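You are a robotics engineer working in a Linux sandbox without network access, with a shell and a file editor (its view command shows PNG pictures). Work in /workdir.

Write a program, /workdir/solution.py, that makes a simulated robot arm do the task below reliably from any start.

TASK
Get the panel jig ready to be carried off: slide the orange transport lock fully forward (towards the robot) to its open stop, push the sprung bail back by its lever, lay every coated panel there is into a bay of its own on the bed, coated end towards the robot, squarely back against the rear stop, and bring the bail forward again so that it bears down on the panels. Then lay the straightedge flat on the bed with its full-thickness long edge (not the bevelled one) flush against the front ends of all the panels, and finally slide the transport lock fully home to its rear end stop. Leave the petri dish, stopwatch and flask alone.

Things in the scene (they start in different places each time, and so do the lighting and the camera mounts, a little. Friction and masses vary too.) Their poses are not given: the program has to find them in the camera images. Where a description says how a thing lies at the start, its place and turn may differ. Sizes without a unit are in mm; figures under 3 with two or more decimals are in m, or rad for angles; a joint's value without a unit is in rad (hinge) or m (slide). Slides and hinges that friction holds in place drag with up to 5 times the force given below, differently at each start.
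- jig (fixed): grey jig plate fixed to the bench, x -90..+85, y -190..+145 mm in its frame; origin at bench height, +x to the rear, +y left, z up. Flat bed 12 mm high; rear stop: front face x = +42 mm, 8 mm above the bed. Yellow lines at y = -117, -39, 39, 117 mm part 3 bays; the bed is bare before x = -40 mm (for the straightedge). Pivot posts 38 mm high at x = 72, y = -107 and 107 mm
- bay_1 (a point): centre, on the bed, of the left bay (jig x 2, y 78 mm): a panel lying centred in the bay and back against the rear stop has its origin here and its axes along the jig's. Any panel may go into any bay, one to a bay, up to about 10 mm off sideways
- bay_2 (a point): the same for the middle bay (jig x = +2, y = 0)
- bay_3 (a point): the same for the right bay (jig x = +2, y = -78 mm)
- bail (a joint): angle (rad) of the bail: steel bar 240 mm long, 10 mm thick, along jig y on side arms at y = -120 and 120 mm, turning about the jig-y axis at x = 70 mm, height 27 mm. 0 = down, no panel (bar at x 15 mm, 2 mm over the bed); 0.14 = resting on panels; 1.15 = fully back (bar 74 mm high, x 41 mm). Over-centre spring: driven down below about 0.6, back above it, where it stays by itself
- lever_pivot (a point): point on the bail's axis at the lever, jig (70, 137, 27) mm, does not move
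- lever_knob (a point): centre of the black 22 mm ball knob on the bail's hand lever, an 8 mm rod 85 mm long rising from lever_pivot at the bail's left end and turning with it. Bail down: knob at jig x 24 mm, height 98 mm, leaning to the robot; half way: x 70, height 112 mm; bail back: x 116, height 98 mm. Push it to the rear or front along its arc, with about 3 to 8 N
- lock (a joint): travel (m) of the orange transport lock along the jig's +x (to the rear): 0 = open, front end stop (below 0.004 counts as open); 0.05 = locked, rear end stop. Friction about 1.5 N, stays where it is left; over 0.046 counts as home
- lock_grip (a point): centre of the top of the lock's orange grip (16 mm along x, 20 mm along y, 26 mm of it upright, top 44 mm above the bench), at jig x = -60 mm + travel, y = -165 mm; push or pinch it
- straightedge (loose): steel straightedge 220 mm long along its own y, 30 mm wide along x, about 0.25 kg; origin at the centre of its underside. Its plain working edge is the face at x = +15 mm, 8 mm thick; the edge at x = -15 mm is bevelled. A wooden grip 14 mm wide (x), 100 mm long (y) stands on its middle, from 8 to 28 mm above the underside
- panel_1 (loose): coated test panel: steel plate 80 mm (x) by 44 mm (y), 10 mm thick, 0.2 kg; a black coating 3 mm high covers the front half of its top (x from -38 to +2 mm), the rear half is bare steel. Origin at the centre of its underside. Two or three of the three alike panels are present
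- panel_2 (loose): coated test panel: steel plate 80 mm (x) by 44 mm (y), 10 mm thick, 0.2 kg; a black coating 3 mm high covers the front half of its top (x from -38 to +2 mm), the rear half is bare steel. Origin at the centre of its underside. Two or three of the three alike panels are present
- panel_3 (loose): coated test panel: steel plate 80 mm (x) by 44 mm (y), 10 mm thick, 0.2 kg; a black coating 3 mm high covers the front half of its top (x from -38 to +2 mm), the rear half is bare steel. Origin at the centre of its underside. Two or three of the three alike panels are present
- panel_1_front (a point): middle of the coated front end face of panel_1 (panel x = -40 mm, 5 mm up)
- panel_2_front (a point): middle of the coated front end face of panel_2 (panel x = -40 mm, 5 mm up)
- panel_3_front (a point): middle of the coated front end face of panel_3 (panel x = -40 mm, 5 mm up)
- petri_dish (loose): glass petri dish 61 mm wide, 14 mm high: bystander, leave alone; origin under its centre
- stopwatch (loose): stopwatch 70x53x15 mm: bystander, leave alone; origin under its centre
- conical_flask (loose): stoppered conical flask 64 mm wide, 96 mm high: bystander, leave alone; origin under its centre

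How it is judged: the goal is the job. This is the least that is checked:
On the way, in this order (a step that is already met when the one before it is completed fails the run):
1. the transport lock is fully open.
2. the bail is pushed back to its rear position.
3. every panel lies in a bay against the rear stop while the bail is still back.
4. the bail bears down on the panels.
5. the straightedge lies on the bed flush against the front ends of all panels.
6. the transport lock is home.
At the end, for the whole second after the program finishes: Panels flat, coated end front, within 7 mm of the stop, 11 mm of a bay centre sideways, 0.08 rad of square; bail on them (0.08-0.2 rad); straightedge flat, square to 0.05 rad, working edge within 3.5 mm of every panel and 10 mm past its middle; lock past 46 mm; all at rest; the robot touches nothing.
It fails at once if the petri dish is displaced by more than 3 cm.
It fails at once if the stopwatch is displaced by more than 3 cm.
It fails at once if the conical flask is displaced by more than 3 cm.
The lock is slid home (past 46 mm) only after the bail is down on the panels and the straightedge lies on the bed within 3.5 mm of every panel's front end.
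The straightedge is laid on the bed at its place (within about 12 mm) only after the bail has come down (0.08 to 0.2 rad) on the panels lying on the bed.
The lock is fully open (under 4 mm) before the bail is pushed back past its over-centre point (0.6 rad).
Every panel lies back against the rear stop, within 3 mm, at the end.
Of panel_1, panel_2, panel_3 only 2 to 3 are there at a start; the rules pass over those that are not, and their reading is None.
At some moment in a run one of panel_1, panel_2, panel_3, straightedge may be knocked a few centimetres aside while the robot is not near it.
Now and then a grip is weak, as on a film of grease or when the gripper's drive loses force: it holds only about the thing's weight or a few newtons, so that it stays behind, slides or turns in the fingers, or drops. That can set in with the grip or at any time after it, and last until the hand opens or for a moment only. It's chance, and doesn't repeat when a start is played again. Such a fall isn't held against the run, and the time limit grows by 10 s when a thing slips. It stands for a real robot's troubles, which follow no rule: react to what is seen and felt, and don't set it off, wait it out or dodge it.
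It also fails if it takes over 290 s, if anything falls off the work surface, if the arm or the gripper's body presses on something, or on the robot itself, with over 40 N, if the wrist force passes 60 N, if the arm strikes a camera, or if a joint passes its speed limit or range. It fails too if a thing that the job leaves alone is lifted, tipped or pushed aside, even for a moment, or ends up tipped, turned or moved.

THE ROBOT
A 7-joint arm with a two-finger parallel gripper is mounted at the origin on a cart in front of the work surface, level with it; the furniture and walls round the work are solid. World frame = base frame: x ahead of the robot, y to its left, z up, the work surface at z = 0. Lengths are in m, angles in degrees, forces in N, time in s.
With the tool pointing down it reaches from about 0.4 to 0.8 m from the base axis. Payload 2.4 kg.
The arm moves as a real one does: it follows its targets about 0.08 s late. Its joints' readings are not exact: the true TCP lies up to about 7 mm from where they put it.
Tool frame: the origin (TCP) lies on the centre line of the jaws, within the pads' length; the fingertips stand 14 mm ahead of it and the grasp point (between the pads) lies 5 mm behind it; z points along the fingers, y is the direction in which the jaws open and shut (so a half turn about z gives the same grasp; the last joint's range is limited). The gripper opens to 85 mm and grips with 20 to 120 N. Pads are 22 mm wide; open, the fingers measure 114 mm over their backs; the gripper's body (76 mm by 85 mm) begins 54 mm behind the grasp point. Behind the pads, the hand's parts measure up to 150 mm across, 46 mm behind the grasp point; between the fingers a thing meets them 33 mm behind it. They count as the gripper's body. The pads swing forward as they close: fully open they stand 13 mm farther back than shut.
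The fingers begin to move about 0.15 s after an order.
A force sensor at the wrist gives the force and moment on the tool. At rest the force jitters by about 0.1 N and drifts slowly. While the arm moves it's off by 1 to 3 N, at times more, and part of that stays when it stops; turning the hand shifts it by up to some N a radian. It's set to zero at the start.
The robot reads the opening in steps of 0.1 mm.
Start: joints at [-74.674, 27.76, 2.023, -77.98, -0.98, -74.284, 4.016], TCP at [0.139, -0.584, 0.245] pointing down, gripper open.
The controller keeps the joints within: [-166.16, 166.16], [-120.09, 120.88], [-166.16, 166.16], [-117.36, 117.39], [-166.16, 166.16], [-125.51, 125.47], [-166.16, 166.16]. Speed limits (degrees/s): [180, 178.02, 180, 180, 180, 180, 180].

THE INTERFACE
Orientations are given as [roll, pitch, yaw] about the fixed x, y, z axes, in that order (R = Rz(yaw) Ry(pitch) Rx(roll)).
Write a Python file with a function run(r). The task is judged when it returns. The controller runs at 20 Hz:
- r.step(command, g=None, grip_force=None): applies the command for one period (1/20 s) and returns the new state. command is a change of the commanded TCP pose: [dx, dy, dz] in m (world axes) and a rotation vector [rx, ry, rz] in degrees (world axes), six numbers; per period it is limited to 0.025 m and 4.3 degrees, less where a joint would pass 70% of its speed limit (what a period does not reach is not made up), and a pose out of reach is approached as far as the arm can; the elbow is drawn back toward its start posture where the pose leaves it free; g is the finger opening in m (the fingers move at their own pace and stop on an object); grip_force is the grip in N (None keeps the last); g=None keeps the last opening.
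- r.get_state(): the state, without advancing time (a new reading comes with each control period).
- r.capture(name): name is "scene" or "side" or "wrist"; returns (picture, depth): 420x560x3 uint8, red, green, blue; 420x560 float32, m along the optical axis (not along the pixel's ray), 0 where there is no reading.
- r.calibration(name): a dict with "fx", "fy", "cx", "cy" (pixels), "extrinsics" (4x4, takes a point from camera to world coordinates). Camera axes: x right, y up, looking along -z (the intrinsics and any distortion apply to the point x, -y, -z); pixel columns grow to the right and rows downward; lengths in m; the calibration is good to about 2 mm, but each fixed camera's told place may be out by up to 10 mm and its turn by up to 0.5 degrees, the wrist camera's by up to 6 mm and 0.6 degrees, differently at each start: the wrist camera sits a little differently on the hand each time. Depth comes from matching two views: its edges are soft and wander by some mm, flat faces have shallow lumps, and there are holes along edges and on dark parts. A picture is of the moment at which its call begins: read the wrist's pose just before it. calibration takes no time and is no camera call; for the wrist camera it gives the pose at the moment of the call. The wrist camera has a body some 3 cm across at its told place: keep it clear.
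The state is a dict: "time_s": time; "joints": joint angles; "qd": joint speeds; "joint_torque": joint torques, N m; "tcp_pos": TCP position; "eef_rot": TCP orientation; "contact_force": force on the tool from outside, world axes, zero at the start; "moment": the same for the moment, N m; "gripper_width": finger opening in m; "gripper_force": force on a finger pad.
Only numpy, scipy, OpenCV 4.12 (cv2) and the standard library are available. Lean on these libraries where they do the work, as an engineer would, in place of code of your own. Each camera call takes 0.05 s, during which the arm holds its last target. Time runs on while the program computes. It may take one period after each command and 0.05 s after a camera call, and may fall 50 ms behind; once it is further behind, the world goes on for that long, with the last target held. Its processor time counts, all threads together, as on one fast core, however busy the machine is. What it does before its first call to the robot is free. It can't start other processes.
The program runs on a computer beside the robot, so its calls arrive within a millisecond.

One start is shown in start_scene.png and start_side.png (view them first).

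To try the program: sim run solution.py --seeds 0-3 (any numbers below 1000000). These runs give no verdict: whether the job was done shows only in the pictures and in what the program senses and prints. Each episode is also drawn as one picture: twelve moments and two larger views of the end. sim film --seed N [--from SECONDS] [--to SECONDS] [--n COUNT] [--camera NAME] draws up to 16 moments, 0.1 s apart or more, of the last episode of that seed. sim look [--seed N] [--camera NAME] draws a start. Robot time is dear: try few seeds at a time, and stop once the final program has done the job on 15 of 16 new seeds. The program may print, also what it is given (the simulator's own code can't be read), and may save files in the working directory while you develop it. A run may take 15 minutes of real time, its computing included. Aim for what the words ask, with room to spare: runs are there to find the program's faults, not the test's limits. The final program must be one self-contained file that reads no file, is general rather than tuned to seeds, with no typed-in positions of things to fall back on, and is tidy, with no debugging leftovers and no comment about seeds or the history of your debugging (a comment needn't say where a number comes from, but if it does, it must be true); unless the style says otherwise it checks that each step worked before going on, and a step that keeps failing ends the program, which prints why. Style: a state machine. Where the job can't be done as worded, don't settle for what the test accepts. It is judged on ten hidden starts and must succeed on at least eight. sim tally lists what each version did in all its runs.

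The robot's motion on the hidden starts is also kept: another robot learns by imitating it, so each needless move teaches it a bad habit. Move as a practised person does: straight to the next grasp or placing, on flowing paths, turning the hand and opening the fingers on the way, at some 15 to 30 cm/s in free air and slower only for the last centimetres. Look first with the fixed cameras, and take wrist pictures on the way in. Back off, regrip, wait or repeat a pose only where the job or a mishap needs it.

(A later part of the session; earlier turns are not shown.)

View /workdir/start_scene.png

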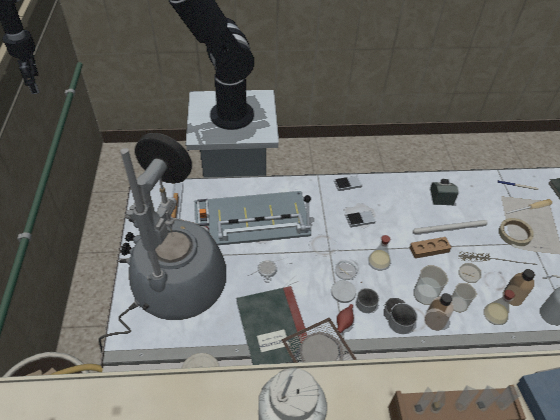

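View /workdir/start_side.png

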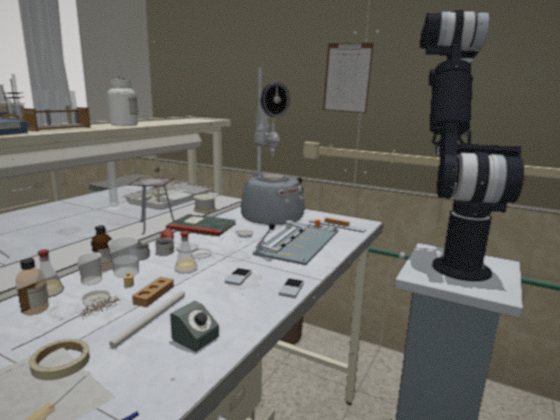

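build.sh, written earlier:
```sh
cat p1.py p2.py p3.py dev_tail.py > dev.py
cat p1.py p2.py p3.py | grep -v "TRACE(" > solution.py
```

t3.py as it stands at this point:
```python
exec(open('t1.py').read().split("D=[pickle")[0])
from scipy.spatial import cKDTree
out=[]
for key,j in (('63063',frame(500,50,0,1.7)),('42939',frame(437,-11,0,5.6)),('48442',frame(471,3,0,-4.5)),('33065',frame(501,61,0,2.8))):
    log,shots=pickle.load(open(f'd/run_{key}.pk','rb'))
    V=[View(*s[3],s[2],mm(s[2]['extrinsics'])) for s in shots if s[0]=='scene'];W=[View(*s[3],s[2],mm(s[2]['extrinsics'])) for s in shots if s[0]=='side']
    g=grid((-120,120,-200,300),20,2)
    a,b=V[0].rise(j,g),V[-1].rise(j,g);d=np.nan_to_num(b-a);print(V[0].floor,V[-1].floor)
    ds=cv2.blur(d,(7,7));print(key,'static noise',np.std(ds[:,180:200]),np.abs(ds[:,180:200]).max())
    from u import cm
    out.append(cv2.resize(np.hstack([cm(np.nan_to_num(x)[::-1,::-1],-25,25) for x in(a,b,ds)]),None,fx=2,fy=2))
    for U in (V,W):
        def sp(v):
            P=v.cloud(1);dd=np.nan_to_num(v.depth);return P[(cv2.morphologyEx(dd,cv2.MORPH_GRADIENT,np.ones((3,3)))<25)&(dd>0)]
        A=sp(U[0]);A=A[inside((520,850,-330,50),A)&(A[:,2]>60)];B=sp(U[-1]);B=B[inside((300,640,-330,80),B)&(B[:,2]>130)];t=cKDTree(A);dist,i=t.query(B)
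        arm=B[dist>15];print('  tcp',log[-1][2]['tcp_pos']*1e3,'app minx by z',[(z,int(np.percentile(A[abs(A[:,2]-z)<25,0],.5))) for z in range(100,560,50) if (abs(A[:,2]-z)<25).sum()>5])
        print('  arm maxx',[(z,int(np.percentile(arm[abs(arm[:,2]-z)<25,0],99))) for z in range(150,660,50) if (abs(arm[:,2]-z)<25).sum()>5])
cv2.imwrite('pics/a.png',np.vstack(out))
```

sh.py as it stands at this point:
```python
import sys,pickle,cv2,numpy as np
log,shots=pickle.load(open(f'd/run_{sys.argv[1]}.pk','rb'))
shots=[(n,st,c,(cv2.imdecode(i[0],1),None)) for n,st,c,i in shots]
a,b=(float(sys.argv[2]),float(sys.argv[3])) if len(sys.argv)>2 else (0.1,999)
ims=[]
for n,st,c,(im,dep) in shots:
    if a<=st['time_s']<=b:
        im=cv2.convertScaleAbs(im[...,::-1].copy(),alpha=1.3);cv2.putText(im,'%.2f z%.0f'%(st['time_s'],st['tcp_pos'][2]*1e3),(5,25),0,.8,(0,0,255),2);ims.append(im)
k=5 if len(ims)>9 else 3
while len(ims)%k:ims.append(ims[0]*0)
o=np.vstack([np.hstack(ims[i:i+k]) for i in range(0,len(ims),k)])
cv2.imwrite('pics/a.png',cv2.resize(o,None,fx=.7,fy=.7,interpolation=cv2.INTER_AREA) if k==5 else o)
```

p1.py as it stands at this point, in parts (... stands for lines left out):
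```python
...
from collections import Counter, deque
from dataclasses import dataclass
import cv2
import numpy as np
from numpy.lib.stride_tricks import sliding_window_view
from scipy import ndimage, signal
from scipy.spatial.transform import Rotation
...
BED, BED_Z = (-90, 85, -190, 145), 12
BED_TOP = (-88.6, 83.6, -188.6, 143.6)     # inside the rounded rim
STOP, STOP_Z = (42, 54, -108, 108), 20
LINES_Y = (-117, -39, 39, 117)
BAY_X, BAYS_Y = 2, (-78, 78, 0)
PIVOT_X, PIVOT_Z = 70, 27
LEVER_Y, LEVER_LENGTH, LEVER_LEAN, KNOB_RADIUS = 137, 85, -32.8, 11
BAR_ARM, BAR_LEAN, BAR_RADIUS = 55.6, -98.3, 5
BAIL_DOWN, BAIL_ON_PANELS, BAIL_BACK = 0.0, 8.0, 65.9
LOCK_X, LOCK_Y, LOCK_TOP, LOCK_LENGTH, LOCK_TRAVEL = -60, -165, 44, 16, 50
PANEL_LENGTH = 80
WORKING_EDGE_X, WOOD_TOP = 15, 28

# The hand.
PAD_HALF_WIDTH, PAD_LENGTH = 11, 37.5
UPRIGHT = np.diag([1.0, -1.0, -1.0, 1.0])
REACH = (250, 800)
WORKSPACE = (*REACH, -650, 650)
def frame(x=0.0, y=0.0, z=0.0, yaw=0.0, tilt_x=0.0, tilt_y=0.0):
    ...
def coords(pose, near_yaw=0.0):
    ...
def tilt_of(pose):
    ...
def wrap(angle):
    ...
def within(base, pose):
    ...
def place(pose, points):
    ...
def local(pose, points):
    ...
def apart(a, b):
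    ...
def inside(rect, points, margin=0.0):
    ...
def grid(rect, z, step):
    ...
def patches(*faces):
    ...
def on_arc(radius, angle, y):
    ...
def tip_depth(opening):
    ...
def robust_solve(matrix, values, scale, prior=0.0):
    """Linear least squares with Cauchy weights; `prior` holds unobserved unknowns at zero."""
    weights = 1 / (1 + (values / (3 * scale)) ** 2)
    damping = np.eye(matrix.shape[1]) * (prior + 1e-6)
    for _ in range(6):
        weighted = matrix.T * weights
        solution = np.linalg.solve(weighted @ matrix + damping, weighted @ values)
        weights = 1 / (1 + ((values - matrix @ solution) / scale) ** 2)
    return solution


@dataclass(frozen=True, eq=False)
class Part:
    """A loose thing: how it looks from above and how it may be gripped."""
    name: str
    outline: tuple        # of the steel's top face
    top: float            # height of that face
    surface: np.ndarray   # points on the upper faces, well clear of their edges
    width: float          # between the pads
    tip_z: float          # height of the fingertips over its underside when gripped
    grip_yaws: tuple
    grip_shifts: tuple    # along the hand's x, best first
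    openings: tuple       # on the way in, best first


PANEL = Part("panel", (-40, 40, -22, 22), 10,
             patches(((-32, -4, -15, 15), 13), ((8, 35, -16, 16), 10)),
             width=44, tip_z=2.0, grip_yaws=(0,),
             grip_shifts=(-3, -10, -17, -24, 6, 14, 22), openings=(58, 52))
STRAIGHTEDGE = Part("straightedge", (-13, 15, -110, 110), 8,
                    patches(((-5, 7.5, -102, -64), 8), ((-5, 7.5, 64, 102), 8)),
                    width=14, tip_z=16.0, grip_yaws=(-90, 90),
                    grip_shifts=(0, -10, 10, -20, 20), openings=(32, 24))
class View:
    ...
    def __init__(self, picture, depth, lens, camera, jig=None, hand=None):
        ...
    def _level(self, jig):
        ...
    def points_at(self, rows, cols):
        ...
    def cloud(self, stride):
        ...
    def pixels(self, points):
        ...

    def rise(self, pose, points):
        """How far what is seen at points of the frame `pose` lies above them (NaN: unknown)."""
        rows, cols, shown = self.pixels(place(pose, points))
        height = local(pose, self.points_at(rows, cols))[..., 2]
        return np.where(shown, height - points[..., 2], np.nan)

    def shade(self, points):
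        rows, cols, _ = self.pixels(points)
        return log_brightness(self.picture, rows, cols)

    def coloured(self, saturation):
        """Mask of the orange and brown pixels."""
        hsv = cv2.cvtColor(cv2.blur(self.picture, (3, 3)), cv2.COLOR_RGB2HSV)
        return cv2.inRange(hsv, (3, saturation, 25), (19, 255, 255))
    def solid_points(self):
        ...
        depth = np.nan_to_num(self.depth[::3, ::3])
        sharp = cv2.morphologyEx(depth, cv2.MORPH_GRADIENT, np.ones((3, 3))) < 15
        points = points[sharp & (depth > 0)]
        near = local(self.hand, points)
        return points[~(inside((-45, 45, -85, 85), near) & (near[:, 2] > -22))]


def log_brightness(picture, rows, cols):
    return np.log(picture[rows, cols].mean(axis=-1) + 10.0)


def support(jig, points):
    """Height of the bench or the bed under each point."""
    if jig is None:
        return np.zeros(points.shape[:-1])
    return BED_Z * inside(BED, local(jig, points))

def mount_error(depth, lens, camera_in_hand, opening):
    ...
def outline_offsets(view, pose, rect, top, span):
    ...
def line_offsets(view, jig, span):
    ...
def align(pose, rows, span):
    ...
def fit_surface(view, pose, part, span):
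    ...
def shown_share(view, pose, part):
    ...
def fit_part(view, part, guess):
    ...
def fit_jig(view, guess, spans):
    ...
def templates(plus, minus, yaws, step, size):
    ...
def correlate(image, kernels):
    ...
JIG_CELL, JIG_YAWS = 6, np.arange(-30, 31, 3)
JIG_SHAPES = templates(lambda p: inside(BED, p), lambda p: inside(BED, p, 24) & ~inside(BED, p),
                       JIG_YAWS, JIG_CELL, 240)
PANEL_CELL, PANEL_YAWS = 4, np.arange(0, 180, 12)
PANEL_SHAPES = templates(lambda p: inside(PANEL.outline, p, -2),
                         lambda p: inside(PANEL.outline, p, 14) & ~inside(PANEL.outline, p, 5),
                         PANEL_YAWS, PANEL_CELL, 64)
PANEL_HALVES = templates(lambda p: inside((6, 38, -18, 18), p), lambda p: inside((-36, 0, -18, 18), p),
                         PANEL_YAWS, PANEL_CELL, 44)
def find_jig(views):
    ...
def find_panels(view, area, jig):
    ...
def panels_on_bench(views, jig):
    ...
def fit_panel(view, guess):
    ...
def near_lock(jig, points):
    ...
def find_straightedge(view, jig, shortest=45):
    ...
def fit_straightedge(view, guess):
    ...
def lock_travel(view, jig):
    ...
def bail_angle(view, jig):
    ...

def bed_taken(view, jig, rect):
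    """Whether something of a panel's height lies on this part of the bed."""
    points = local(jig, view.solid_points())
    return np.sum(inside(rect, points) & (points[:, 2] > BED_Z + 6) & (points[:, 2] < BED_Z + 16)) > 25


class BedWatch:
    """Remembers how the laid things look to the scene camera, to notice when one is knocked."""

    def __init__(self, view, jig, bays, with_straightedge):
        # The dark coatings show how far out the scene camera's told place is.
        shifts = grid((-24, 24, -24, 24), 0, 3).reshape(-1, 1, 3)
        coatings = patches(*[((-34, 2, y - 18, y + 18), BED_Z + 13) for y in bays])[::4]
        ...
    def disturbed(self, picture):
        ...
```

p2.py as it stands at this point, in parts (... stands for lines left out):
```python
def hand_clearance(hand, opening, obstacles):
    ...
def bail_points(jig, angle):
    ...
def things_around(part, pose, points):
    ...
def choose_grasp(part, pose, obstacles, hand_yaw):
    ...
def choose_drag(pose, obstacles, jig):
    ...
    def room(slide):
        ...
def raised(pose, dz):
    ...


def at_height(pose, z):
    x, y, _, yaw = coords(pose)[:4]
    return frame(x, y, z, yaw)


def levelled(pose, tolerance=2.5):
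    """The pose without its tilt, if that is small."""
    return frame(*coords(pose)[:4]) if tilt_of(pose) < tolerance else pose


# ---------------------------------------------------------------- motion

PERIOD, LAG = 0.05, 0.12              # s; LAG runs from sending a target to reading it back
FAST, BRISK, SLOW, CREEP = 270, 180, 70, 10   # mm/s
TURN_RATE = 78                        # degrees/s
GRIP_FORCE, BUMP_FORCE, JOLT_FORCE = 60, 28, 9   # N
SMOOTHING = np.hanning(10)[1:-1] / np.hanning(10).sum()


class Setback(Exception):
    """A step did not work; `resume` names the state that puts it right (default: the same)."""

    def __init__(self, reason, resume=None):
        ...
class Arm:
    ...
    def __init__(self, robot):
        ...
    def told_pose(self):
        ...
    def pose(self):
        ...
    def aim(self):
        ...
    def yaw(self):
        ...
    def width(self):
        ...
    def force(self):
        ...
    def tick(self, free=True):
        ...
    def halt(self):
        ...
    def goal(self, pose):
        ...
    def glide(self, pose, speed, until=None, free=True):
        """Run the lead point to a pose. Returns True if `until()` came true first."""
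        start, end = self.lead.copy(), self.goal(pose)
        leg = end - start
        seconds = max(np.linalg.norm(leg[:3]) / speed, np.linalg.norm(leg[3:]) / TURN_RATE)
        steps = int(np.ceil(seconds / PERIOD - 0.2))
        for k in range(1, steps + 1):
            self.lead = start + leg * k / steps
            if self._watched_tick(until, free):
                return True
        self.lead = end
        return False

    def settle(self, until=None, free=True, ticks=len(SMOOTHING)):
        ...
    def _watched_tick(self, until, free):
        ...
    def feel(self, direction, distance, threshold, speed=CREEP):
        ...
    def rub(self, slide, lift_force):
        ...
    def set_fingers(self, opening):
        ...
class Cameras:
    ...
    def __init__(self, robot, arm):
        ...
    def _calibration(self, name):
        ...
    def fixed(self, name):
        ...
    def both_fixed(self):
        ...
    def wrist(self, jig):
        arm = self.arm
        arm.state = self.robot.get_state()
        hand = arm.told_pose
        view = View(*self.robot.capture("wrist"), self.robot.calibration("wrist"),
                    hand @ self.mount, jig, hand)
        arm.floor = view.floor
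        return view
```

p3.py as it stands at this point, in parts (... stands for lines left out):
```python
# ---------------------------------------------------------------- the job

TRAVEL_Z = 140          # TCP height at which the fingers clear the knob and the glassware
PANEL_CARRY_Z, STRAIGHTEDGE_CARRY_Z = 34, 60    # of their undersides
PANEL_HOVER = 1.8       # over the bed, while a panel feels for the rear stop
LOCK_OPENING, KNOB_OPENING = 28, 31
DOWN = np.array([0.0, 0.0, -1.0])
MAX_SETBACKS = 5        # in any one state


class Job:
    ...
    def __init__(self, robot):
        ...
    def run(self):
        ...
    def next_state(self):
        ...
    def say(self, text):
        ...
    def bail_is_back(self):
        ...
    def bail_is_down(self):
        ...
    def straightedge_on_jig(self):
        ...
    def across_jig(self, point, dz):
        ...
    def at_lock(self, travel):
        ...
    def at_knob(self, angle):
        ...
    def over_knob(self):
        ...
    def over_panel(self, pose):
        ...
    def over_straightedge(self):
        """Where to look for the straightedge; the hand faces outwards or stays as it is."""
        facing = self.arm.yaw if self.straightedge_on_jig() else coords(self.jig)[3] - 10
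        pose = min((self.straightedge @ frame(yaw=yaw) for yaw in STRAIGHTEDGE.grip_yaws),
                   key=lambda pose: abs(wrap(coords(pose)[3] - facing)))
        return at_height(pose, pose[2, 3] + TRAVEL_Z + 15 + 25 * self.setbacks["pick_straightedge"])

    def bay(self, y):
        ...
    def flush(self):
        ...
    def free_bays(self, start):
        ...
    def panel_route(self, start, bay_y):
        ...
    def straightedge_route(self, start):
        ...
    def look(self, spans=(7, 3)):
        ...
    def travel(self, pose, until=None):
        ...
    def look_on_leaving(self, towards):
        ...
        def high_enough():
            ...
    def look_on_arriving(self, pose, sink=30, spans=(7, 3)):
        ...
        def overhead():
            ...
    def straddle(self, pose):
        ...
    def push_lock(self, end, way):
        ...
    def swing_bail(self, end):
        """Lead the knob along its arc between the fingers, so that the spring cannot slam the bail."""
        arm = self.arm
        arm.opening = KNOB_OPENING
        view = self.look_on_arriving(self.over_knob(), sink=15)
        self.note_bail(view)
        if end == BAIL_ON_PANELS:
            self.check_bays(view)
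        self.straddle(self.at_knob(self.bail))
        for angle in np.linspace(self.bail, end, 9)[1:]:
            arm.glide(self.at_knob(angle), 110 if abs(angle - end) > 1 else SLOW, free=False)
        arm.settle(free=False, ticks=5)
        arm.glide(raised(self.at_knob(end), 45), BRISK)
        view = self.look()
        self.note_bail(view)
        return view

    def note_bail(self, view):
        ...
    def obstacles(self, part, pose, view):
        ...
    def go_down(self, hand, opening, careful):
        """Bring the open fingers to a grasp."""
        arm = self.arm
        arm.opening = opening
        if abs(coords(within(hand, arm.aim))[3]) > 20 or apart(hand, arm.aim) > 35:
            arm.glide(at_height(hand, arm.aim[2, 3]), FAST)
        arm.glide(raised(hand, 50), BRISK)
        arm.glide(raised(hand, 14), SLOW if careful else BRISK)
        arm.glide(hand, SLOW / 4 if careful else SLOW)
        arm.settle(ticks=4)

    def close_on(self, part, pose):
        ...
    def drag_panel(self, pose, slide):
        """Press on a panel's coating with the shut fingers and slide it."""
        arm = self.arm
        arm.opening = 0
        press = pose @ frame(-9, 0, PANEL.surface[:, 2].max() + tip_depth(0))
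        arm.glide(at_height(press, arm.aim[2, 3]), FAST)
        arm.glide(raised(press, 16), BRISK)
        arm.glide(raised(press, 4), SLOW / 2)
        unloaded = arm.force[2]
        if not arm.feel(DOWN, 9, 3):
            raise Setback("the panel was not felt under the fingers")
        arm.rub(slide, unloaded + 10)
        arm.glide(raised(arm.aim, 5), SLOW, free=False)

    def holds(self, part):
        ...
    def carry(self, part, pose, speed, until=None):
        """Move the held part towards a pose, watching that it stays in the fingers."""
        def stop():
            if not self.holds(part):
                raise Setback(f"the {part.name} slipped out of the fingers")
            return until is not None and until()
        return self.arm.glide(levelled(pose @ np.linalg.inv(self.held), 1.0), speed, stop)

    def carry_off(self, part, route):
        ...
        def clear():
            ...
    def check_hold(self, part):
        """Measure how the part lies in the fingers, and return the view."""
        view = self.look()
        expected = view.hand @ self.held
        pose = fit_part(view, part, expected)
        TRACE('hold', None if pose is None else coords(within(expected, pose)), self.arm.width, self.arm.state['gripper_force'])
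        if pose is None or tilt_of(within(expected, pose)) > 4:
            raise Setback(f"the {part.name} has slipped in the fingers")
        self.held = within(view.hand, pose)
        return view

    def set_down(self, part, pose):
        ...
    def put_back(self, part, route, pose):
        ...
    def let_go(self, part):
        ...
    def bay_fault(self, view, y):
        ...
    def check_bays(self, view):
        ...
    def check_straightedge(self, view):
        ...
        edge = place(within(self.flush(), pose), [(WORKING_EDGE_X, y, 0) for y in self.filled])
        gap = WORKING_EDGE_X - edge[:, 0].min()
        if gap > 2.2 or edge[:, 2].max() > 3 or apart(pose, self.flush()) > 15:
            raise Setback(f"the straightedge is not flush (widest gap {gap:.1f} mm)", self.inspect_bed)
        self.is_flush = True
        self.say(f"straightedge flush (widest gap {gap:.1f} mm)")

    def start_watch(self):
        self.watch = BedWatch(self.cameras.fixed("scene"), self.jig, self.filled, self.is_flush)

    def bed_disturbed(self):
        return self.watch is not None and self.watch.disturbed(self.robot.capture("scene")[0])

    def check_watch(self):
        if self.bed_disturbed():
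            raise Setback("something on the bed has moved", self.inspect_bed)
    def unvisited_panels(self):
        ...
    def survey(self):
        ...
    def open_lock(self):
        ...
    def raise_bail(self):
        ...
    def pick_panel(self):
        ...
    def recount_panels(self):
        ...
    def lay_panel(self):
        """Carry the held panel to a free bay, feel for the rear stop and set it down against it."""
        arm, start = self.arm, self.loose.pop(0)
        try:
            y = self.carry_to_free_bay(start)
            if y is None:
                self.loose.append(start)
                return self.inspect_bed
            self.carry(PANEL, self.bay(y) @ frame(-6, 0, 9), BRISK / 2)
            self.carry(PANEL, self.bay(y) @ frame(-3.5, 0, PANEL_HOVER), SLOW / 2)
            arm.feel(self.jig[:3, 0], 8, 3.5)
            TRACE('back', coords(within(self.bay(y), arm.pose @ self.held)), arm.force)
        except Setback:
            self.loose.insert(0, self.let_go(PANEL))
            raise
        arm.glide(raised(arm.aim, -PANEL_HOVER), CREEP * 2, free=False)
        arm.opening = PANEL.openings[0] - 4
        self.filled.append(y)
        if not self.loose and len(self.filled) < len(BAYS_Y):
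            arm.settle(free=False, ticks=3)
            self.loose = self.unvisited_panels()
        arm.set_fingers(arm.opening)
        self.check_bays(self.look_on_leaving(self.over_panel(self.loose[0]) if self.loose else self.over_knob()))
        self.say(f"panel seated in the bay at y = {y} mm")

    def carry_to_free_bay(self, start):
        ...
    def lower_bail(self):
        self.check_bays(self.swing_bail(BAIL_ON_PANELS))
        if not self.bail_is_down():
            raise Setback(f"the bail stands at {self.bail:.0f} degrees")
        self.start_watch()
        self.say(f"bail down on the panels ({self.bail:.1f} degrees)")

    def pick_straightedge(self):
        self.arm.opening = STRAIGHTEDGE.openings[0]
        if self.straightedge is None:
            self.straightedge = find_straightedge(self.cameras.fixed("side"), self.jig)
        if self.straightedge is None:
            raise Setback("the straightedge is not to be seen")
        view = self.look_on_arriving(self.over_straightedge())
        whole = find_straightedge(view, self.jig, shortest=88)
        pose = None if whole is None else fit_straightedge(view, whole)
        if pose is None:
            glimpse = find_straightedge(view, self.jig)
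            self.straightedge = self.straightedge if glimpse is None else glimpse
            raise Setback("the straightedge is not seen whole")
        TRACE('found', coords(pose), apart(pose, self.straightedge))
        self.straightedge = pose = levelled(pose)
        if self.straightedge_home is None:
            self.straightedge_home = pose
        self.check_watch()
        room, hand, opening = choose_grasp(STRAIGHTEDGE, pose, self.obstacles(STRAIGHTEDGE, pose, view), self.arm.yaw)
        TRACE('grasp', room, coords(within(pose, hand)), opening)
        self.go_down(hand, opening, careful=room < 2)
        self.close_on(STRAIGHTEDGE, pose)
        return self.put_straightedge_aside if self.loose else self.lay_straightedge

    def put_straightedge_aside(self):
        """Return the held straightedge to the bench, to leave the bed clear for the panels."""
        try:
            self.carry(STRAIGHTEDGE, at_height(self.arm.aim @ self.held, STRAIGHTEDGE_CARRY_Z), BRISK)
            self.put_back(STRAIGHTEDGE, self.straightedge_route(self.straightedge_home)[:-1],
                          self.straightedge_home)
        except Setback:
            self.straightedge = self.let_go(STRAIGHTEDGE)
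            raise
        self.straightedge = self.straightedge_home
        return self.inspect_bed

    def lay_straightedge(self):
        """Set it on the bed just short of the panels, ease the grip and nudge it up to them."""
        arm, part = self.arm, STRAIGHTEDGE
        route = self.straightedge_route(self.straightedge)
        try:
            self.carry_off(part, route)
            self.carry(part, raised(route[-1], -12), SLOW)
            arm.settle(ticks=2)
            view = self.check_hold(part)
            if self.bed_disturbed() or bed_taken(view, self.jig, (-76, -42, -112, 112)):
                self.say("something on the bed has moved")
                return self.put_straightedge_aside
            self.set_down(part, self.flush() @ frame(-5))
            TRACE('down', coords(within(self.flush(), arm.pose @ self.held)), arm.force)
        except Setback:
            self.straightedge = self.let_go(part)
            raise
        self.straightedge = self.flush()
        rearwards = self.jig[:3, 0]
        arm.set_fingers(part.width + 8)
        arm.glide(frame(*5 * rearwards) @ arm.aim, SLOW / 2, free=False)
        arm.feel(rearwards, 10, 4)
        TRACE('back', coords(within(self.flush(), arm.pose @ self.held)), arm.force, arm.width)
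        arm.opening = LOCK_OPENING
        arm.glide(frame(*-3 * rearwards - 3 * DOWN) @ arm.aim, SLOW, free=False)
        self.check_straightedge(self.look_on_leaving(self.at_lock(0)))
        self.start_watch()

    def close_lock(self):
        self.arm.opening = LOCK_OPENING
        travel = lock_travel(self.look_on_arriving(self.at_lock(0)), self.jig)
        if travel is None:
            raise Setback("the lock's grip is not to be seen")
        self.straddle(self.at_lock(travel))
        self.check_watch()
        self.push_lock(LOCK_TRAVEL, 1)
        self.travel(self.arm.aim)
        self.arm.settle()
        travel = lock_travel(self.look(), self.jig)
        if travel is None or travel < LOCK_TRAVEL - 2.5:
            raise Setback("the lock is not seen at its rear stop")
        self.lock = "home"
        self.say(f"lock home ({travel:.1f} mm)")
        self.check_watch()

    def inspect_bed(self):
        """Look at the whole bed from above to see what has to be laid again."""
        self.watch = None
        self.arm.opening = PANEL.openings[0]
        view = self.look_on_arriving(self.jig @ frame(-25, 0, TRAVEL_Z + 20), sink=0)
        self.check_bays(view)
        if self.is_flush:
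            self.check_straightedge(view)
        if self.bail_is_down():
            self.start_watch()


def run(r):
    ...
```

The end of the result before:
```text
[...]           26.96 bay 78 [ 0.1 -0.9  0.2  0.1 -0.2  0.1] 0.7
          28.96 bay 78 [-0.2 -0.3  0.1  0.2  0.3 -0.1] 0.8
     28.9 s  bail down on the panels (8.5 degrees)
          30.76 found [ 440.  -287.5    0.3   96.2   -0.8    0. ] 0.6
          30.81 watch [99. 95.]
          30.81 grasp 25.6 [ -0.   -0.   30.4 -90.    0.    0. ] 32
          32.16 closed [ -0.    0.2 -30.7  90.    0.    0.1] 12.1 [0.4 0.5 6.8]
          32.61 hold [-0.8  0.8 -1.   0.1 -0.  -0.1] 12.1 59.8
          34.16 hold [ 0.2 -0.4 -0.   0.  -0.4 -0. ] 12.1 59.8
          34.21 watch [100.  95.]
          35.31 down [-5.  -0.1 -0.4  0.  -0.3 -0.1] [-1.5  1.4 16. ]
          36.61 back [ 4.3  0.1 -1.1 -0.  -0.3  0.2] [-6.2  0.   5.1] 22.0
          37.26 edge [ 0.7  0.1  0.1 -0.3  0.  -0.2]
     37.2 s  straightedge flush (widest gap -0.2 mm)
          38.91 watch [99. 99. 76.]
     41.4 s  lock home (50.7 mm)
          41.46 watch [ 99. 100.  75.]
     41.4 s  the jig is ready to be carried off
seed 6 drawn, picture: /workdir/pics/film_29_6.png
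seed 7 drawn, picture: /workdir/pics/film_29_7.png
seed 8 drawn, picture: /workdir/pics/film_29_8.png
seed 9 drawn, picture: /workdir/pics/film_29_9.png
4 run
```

```bash
cd /workdir; cat > t4.py <<'E'
import pickle,cv2,numpy as np
rows=[]
for key in('41115','14653','93937'):
    log,shots=pickle.load(open(f'd/run_{key}.pk','rb'))
    ims=[]
    for n,st,c,i in shots:
        if n=='scene' and st['time_s']>25:
            im=cv2.resize(cv2.imdecode(i[0],1)[170:260,170:330,::-1],None,fx=2.5,fy=2.5,interpolation=cv2.INTER_CUBIC);cv2.putText(im,'%.1f'%st['time_s'],(5,20),0,.7,(0,0,255),2);ims.append(im)
    ims=(ims+[ims[0]*0]*10)[:10];rows+=[np.hstack(ims[:5]),np.hstack(ims[5:])]
cv2.imwrite('pics/a.png',np.vstack(rows))
E
python3 t4.py; python3 - <<'E'
import pickle,numpy as np
for key in ('41115','14653'):
    log,_=pickle.load(open(f'/workdir/d/run_{key}.pk','rb'))
    q=np.array([s['qd'] for c,g,s in log]);k=np.argmax(abs(q).max(1));print(log[k][2]['time_s'],q[k].round(),log[k][2]['joints'].round())
import cv2
t=np.array([s['time_s'] for c,g,s in log]);p=np.array([s['tcp_pos'] for c,g,s in log])*1e3;y=np.unwrap([s['eef_rot'][2] for c,g,s in log],period=360)
v=np.linalg.norm(np.diff(p,axis=0),axis=1)/np.diff(t);w=abs(np.diff(y))/np.diff(t)
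im=np.full((1000,1800,3),255,'u1')
for r in range(2):
  for a,c in((v,(255,0,0)),(w,(0,0,255)),(p[1:,2],(0,150,0))):
    cv2.polylines(im,[np.c_[(t[1:]-25*r)*72,490+500*r-a*1.4].astype('i4')],False,c,1,cv2.LINE_AA)
  for s in range(25):cv2.putText(im,str(s+25*r),(s*72,498+500*r),0,.4,(0,0,0))
cv2.imwrite('/workdir/pics/b.png',im)
E
```

View /workdir/pics/a.png

View /workdir/pics/b.png

```text
43.1833 [-125.   -8.  132.  -14.  -55.   -7.   -5.] [ -25.   19.   11. -116.   -5.  -45. -166.]
40.45 [ 36.   4. -16.  -0.  11.   1.  87.] [  17.   23.  -20. -115.   11.  -43.   58.]
```

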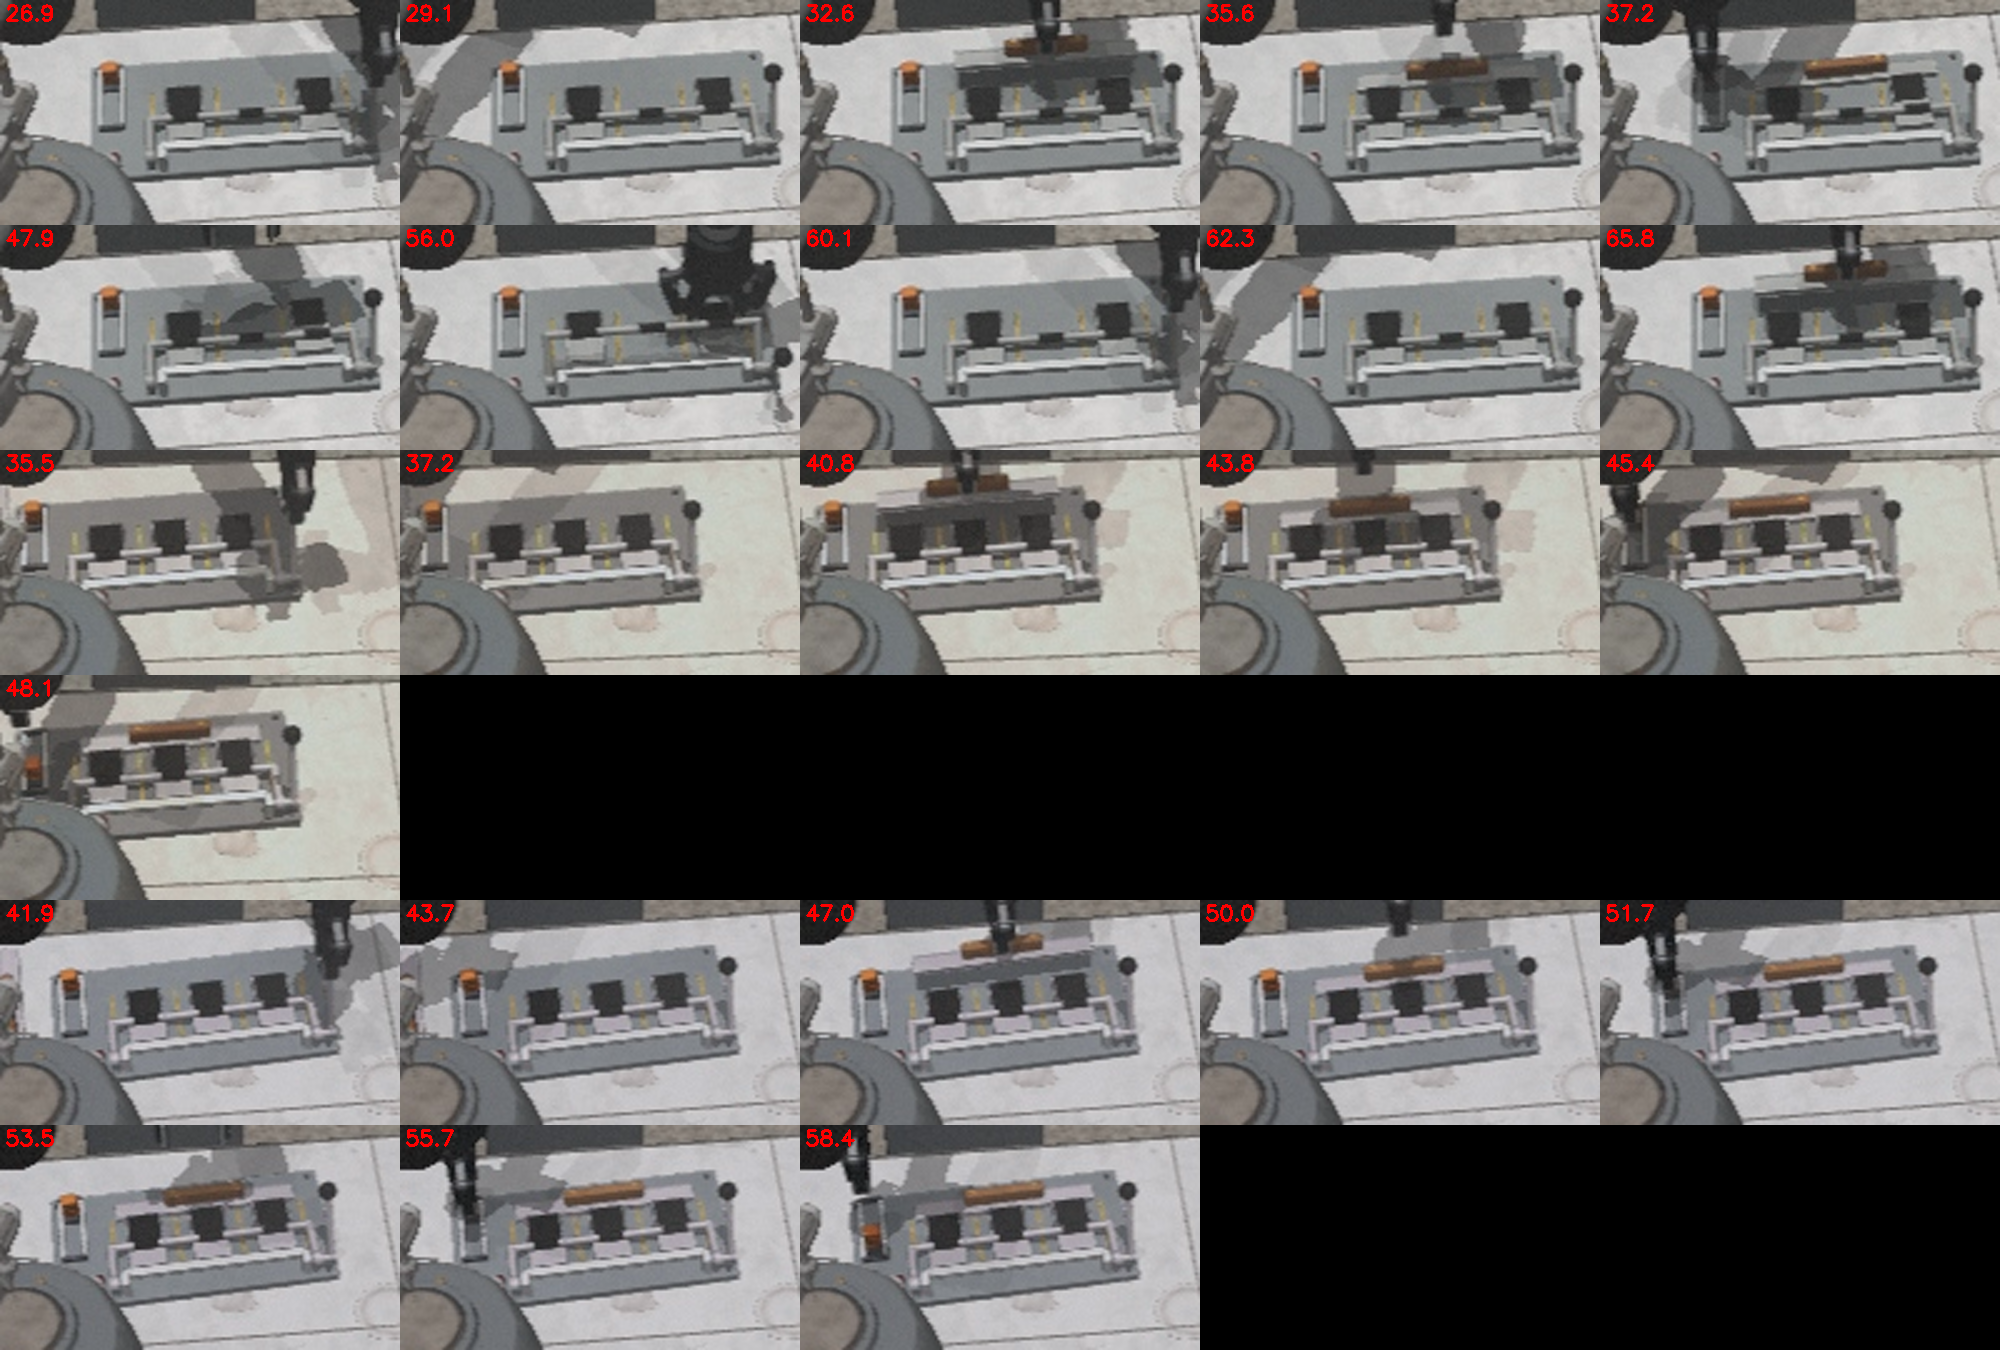

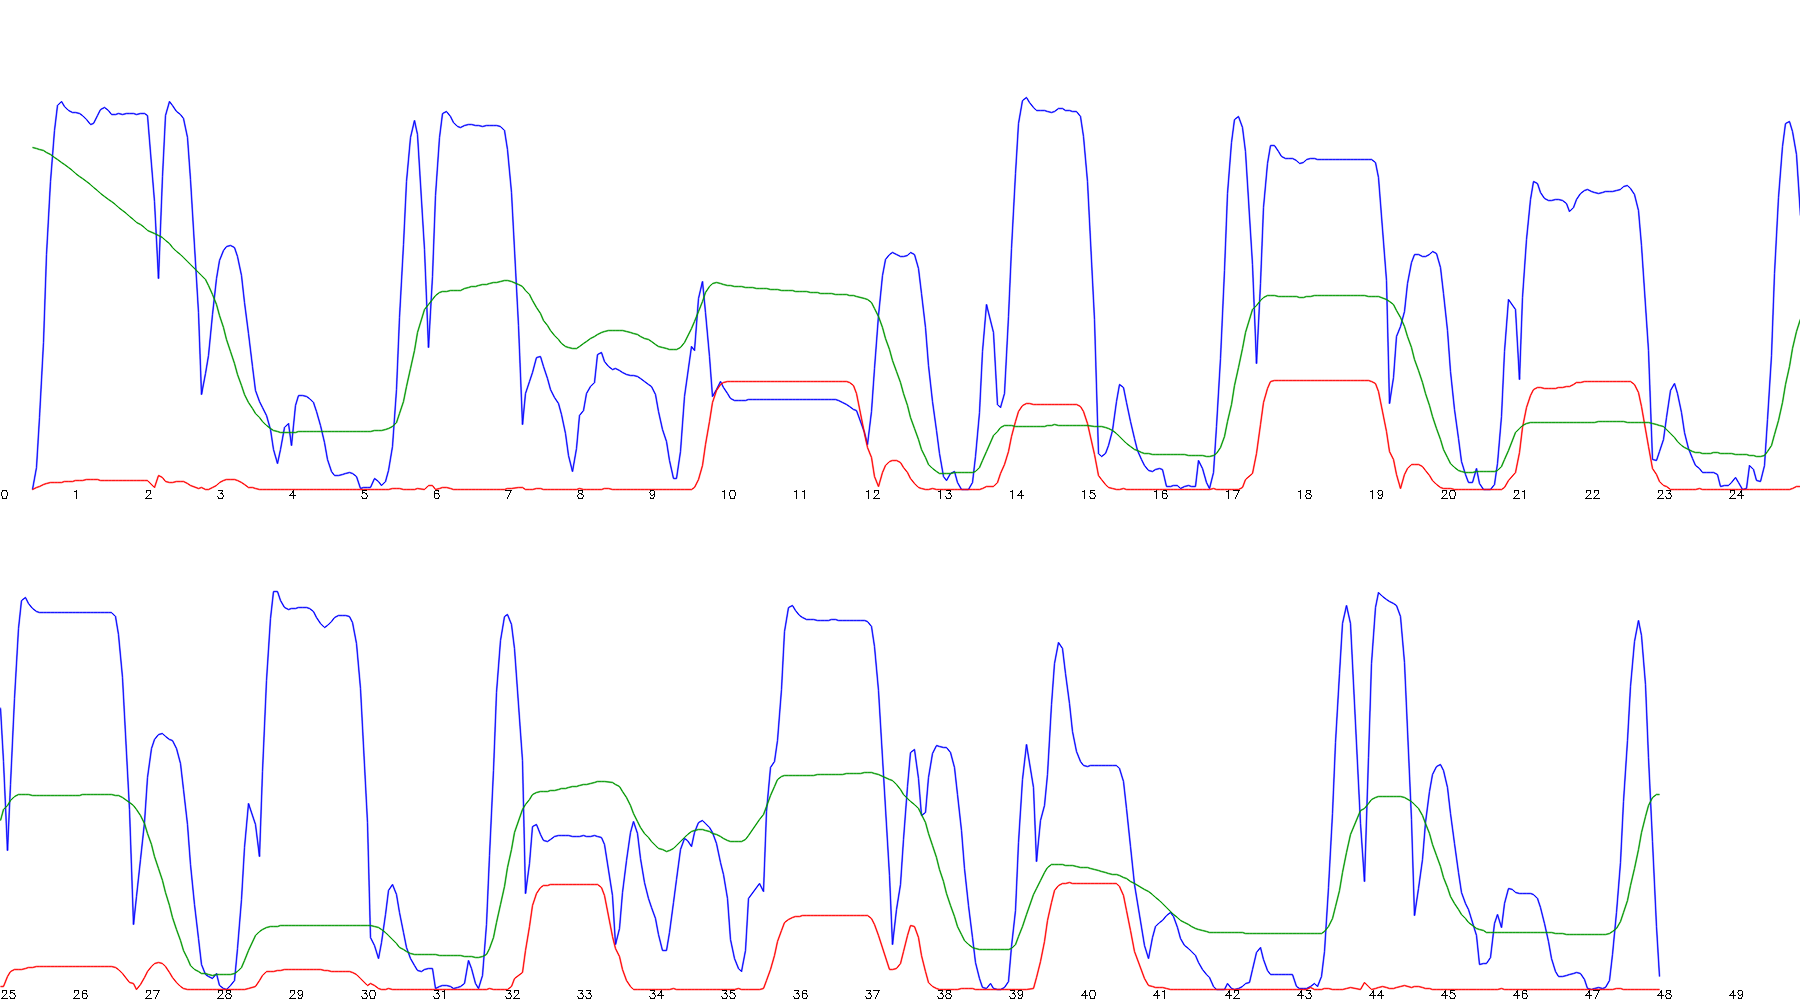

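```bash
cd /workdir; python3 - <<'E'
s=open('p1.py').read()
a=s.index('class BedWatch')
s=s[:a]+'''def fine_detail(picture):
    """Edges in the log brightness, in which a shadow leaves only its outline."""
    shade = np.log(picture.mean(axis=-1, dtype=np.float32) + 10)
    return cv2.GaussianBlur(shade, (0, 0), 0.7) - cv2.GaussianBlur(shade, (0, 0), 2)


def brownness(picture):
    red, green, blue = cv2.split(cv2.GaussianBlur(picture.astype(np.float32), (0, 0), 0.7))
    return (red - blue) / (red + green + blue + 20)


class BedWatch:
    """Remembers how the laid things look to the scene camera, to notice when one is knocked."""

    SEARCH = 4      # pixels

    def __init__(self, view, jig, bays):
        self.view, self.patches = view, []
        # The dark coatings show how far out the scene camera's told place is.
        shifts = grid((-24, 24, -24, 24), 0, 3).reshape(-1, 1, 3)
        coatings = patches(*[((-34, 2, y - 18, y + 18), BED_Z + COATING_TOP) for y in bays])[::4]
        darkest = np.argmin(view.shade(place(jig, coatings + shifts)).mean(axis=1))
        self.jig = jig @ frame(*shifts[darkest, 0])
        for y in bays:
            self._add(view.picture, fine_detail, (-42, 6, y - 27, y + 27), BED_Z + COATING_TOP)

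    def add_straightedge(self, picture):
        self.patches = [patch for patch in self.patches if patch[0] is not brownness]
        self._add(picture, brownness, (-75, -31, -66, 66), BED_Z + WOOD_TOP)

    def _add(self, picture, feature, rect, z):
        rows, cols, _ = self.view.pixels(place(self.jig, patches((rect, z))))
        pad = self.SEARCH
        window = np.s_[max(rows.min() - pad, 0):rows.max() + pad + 1, max(cols.min() - pad, 0):cols.max() + pad + 1]
        self.patches.append((feature, window, feature(picture[window])[pad:-pad, pad:-pad]))

    def disturbed(self, picture):
        """Whether any patch no longer matches, or matches better somewhere else."""
        for feature, window, look in self.patches:
            match = cv2.matchTemplate(feature(picture[window]), look, cv2.TM_CCOEFF_NORMED)
            TRACE('watch', round(100 * match[self.SEARCH, self.SEARCH]), round(100 * np.sort(match.ravel())[-2]), round(100 * match.max()))
            if match[self.SEARCH, self.SEARCH] < max(match.max(), 0.45):
                return True
        return False

'''
s=s.replace("PANEL_LENGTH = 80","PANEL_LENGTH, COATING_TOP = 80, 13").replace("patches(((-32, -4, -15, 15), 13),","patches(((-32, -4, -15, 15), COATING_TOP),")
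s=s.replace('''        return log_brightness(self.picture, rows, cols)
''','''        return np.log(self.picture[rows, cols].mean(axis=-1) + 10)
''').replace('''def log_brightness(picture, rows, cols):
    return np.log(picture[rows, cols].mean(axis=-1) + 10.0)


''','').replace('''    def shade(self, points):
''','''    def shade(self, points):
        """Log brightness at world points."""
''')
open('p1.py','w').write(s)

s=open('p2.py').read()
s=s.replace('''        steps = int(np.ceil(seconds / PERIOD - 0.2))
        for k in range(1, steps + 1):
            self.lead = start + leg * k / steps
            if self._watched_tick(until, free):
                return True
''','''        steps, done = int(np.ceil(seconds / PERIOD - 0.2)), 0
        while done < steps:
            # At the end of the last joint's range the elbow has to swing instead, which takes longer.
            straining = abs(leg[3]) > 3 and -np.sign(leg[3]) * self.state["joints"][6] > LAST_JOINT_LIMIT - 22
            done = min(done + (0.4 if straining else 1), steps)
            self.lead = start + leg * done / steps
            if self._watched_tick(until, free):
                return True
''').replace("TURN_RATE = 78                        # degrees/s\n","TURN_RATE = 78                        # degrees/s\nLAST_JOINT_LIMIT = 166\n")
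s=s.replace('''def levelled(pose, tolerance=2.5):
    """The pose without its tilt, if that is small."""
    return frame(*coords(pose)[:4]) if tilt_of(pose) < tolerance else pose
''','''def levelled(pose):
    """The pose without its tilt, if that is too small to be more than noise."""
    return frame(*coords(pose)[:4]) if tilt_of(pose) < 2.5 else pose
''')
open('p2.py','w').write(s)

s=open('p3.py').read()
s=s.replace("levelled(pose @ np.linalg.inv(self.held), 1.0)","pose @ np.linalg.inv(self.held)")
s=s.replace('''        self.held = within(view.hand, pose)
''','''        # The flat pads let the part pitch, but not roll.
        x, y, z, yaw, _, pitch = coords(within(view.hand, pose))
        self.held = frame(x, y, z, yaw, 0, pitch if abs(pitch) > 0.8 else 0)
''')
s=s.replace("PANEL.surface[:, 2].max()","COATING_TOP").replace("PANEL_HOVER = 1.8 ","PANEL_HOVER = 2.0 ").replace("raised(arm.aim, -PANEL_HOVER), CREEP * 2","raised(arm.aim, -0.7 * PANEL_HOVER), 2 * CREEP")
s=s.replace('''        """Where to look for the straightedge; the hand faces outwards or stays as it is."""
        facing = self.arm.yaw if self.straightedge_on_jig() else coords(self.jig)[3] - 10
''','''        """Where to look for the straightedge, from the side on which the last joint has most range."""
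        facing = coords(self.jig)[3] - 10
        if self.straightedge_on_jig() and self.straightedge_home is not None:
            facing -= coords(within(self.jig, self.straightedge_home))[3]
''')
s=s.replace('''        self.straightedge = self.straightedge_home
        return self.inspect_bed
''','''        self.straightedge = self.straightedge_home
        return None if self.loose else self.inspect_bed
''')
s=s.replace('''        arm.settle(free=False, ticks=5)
        arm.glide(raised(self.at_knob(end), 45), BRISK)
''','''        arm.settle(free=False, ticks=5)
        self.watch = BedWatch(self.cameras.fixed("scene"), self.jig, self.filled) if lowering else None
        arm.glide(raised(self.at_knob(end), 45), BRISK)
''').replace('''        if end == BAIL_ON_PANELS:
''','''        if lowering:
''').replace('''        arm = self.arm
        arm.opening = KNOB_OPENING
''','''        arm, lowering = self.arm, end == BAIL_ON_PANELS
        arm.opening = KNOB_OPENING
''').replace('''        self.start_watch()
        self.say(f"bail down''','''        self.say(f"bail down''')
s=s.replace('''    def start_watch(self):
        self.watch = BedWatch(self.cameras.fixed("scene"), self.jig, self.filled, self.is_flush)

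''','').replace('''        self.check_straightedge(self.look_on_leaving(self.at_lock(0)))
        self.start_watch()
''','''        self.check_straightedge(self.look_on_leaving(self.at_lock(0)))
        if self.watch is not None:
            arm.tick()
            self.watch.add_straightedge(self.robot.capture("scene")[0])
''').replace('''        if self.bail_is_down():
            self.start_watch()
''','').replace('''        """Look at the whole bed from above to see what has to be laid again."""
        self.watch = None
''','''        """Look at the whole bed from above to see what has to be laid again.

        The wrist camera has the last word, so the scene camera's watch ends here.
        """
        self.watch = None
''')
s=s.replace('''        self.check_watch()
        room, hand, opening = choose_grasp(STRAIGHTEDGE, pose, self.obstacles(STRAIGHTEDGE, pose, view), self.arm.yaw)
        TRACE('grasp', room, coords(within(pose, hand)), opening)
        self.go_down(hand, opening, careful=room < 2)
''','''        obstacles = self.obstacles(STRAIGHTEDGE, pose, view)
        room, hand, opening = choose_grasp(STRAIGHTEDGE, pose, obstacles, self.arm.yaw)
        TRACE('grasp', room, coords(within(pose, hand)), opening)
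        self.go_down(hand, opening, careful=room < 2)
        self.check_watch()
''')
s=s.replace('''        arm.glide(hand, SLOW / 4 if careful else SLOW)
        arm.settle(ticks=4)''','''        arm.glide(hand, SLOW / 4 if careful else SLOW)
        arm.settle(ticks=4)''')
open('p3.py','w').write(s)
E
sh build.sh; cat > t5.py <<'E'
import dev,pickle
from dev import *
def mm(E): E=E.copy();E[:3,3]*=1000;return E
out=[]
dev.TRACE=lambda *a: out.append(a[1:])
for key,j,bays,t0,t1 in(('41115',frame(472.7,90,0,.9),(-78,78),26.9,35.6),('41115',frame(472.7,90,0,.9),(-78,78),60.1,68.9),('14653',frame(452,22,0,2),(-78,0,78),35.5,43.8),('93937',frame(472.5,60,0,4.4),(-78,0,78),41.9,50.0)):
    log,shots=pickle.load(open(f'd/run_{key}.pk','rb'));w=None
    for n,st,c,i in shots:
        if n!='scene' or st['time_s']<t0-.2 or st['time_s']>t0+22:continue
        im=cv2.imdecode(i[0],1);dep=cv2.imdecode(i[1],-1).astype('f4')/2e4
        if w is None: w=BedWatch(View(im,dep,c,mm(c['extrinsics'])),j,bays);print(key,coords(within(j,w.jig)));continue
        out.clear();P=w.patches;r=[]
        for p in P: w.patches=[p];r.append(w.disturbed(im))
        w.patches=P;print('%.1f'%st['time_s'],r,out)
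        if abs(st['time_s']-t1)<.2:w.add_straightedge(im)
E
python3 t5.py
```

```text
41115 [-3.  6.  0.  0. -0.  0.]
29.1 [False, False] [(99, 82, 99), (99, 82, 99)]
32.6 [False, False] [(83, 70, 83), (86, 70, 86)]
35.6 [False, False] [(92, 79, 92), (89, 77, 89)]
37.2 [False, True, True] [(87, 75, 87), (1, 56, 59), (82, 95, 95)]
47.9 [False, True, True] [(94, 79, 94), (11, 58, 67), (-56, -7, -6)]
41115 [-3.  6.  0.  0. -0.  0.]
62.3 [False, False] [(99, 84, 99), (99, 82, 99)]
65.8 [False, False] [(84, 69, 84), (86, 70, 86)]
68.9 [False, False] [(93, 80, 93), (89, 78, 89)]
70.5 [False, False, False] [(89, 75, 89), (91, 77, 91), (96, 95, 96)]
72.3 [False, False, False] [(89, 78, 89), (91, 79, 91), (97, 96, 97)]
74.6 [False, False, False] [(86, 73, 86), (91, 77, 91), (96, 95, 96)]
76.4 [False, False, False] [(89, 78, 89), (91, 78, 91), (97, 96, 97)]
78.6 [False, False, False] [(87, 74, 87), (91, 78, 91), (96, 95, 96)]
80.4 [False, False, False] [(89, 78, 89), (90, 78, 90), (97, 95, 97)]
14653 [ 24. -21.   0.   0.  -0.   0.]
37.2 [False, False, False] [(98, 85, 98), (99, 80, 99), (92, 75, 92)]
40.8 [False, False, False] [(75, 60, 75), (86, 70, 86), (76, 60, 76)]
43.8 [False, False, False] [(88, 79, 88), (75, 67, 75), (74, 64, 74)]
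45.4 [False, True, False, False] [(90, 82, 90), (64, 64, 69), (84, 70, 84), (99, 97, 99)]
48.1 [False, True, False, False] [(89, 81, 89), (66, 66, 71), (84, 69, 84), (99, 97, 99)]
93937 [12. -6.  0.  0. -0.  0.]
43.7 [False, False, False] [(99, 81, 99), (100, 83, 100), (98, 84, 98)]
47.0 [False, False, False] [(95, 81, 95), (96, 79, 96), (96, 82, 96)]
50.0 [False, False, False] [(96, 81, 96), (86, 76, 86), (94, 83, 94)]
51.7 [False, False, False, False] [(94, 80, 94), (84, 78, 84), (94, 82, 94), (99, 98, 99)]
53.5 [False, False, False, False] [(96, 81, 96), (86, 81, 86), (94, 82, 94), (99, 98, 99)]
55.7 [False, False, False, False] [(94, 80, 94), (84, 78, 84), (94, 82, 94), (99, 98, 99)]
58.4 [False, False, False, False] [(96, 80, 96), (84, 78, 84), (94, 83, 94), (99, 98, 99)]
```

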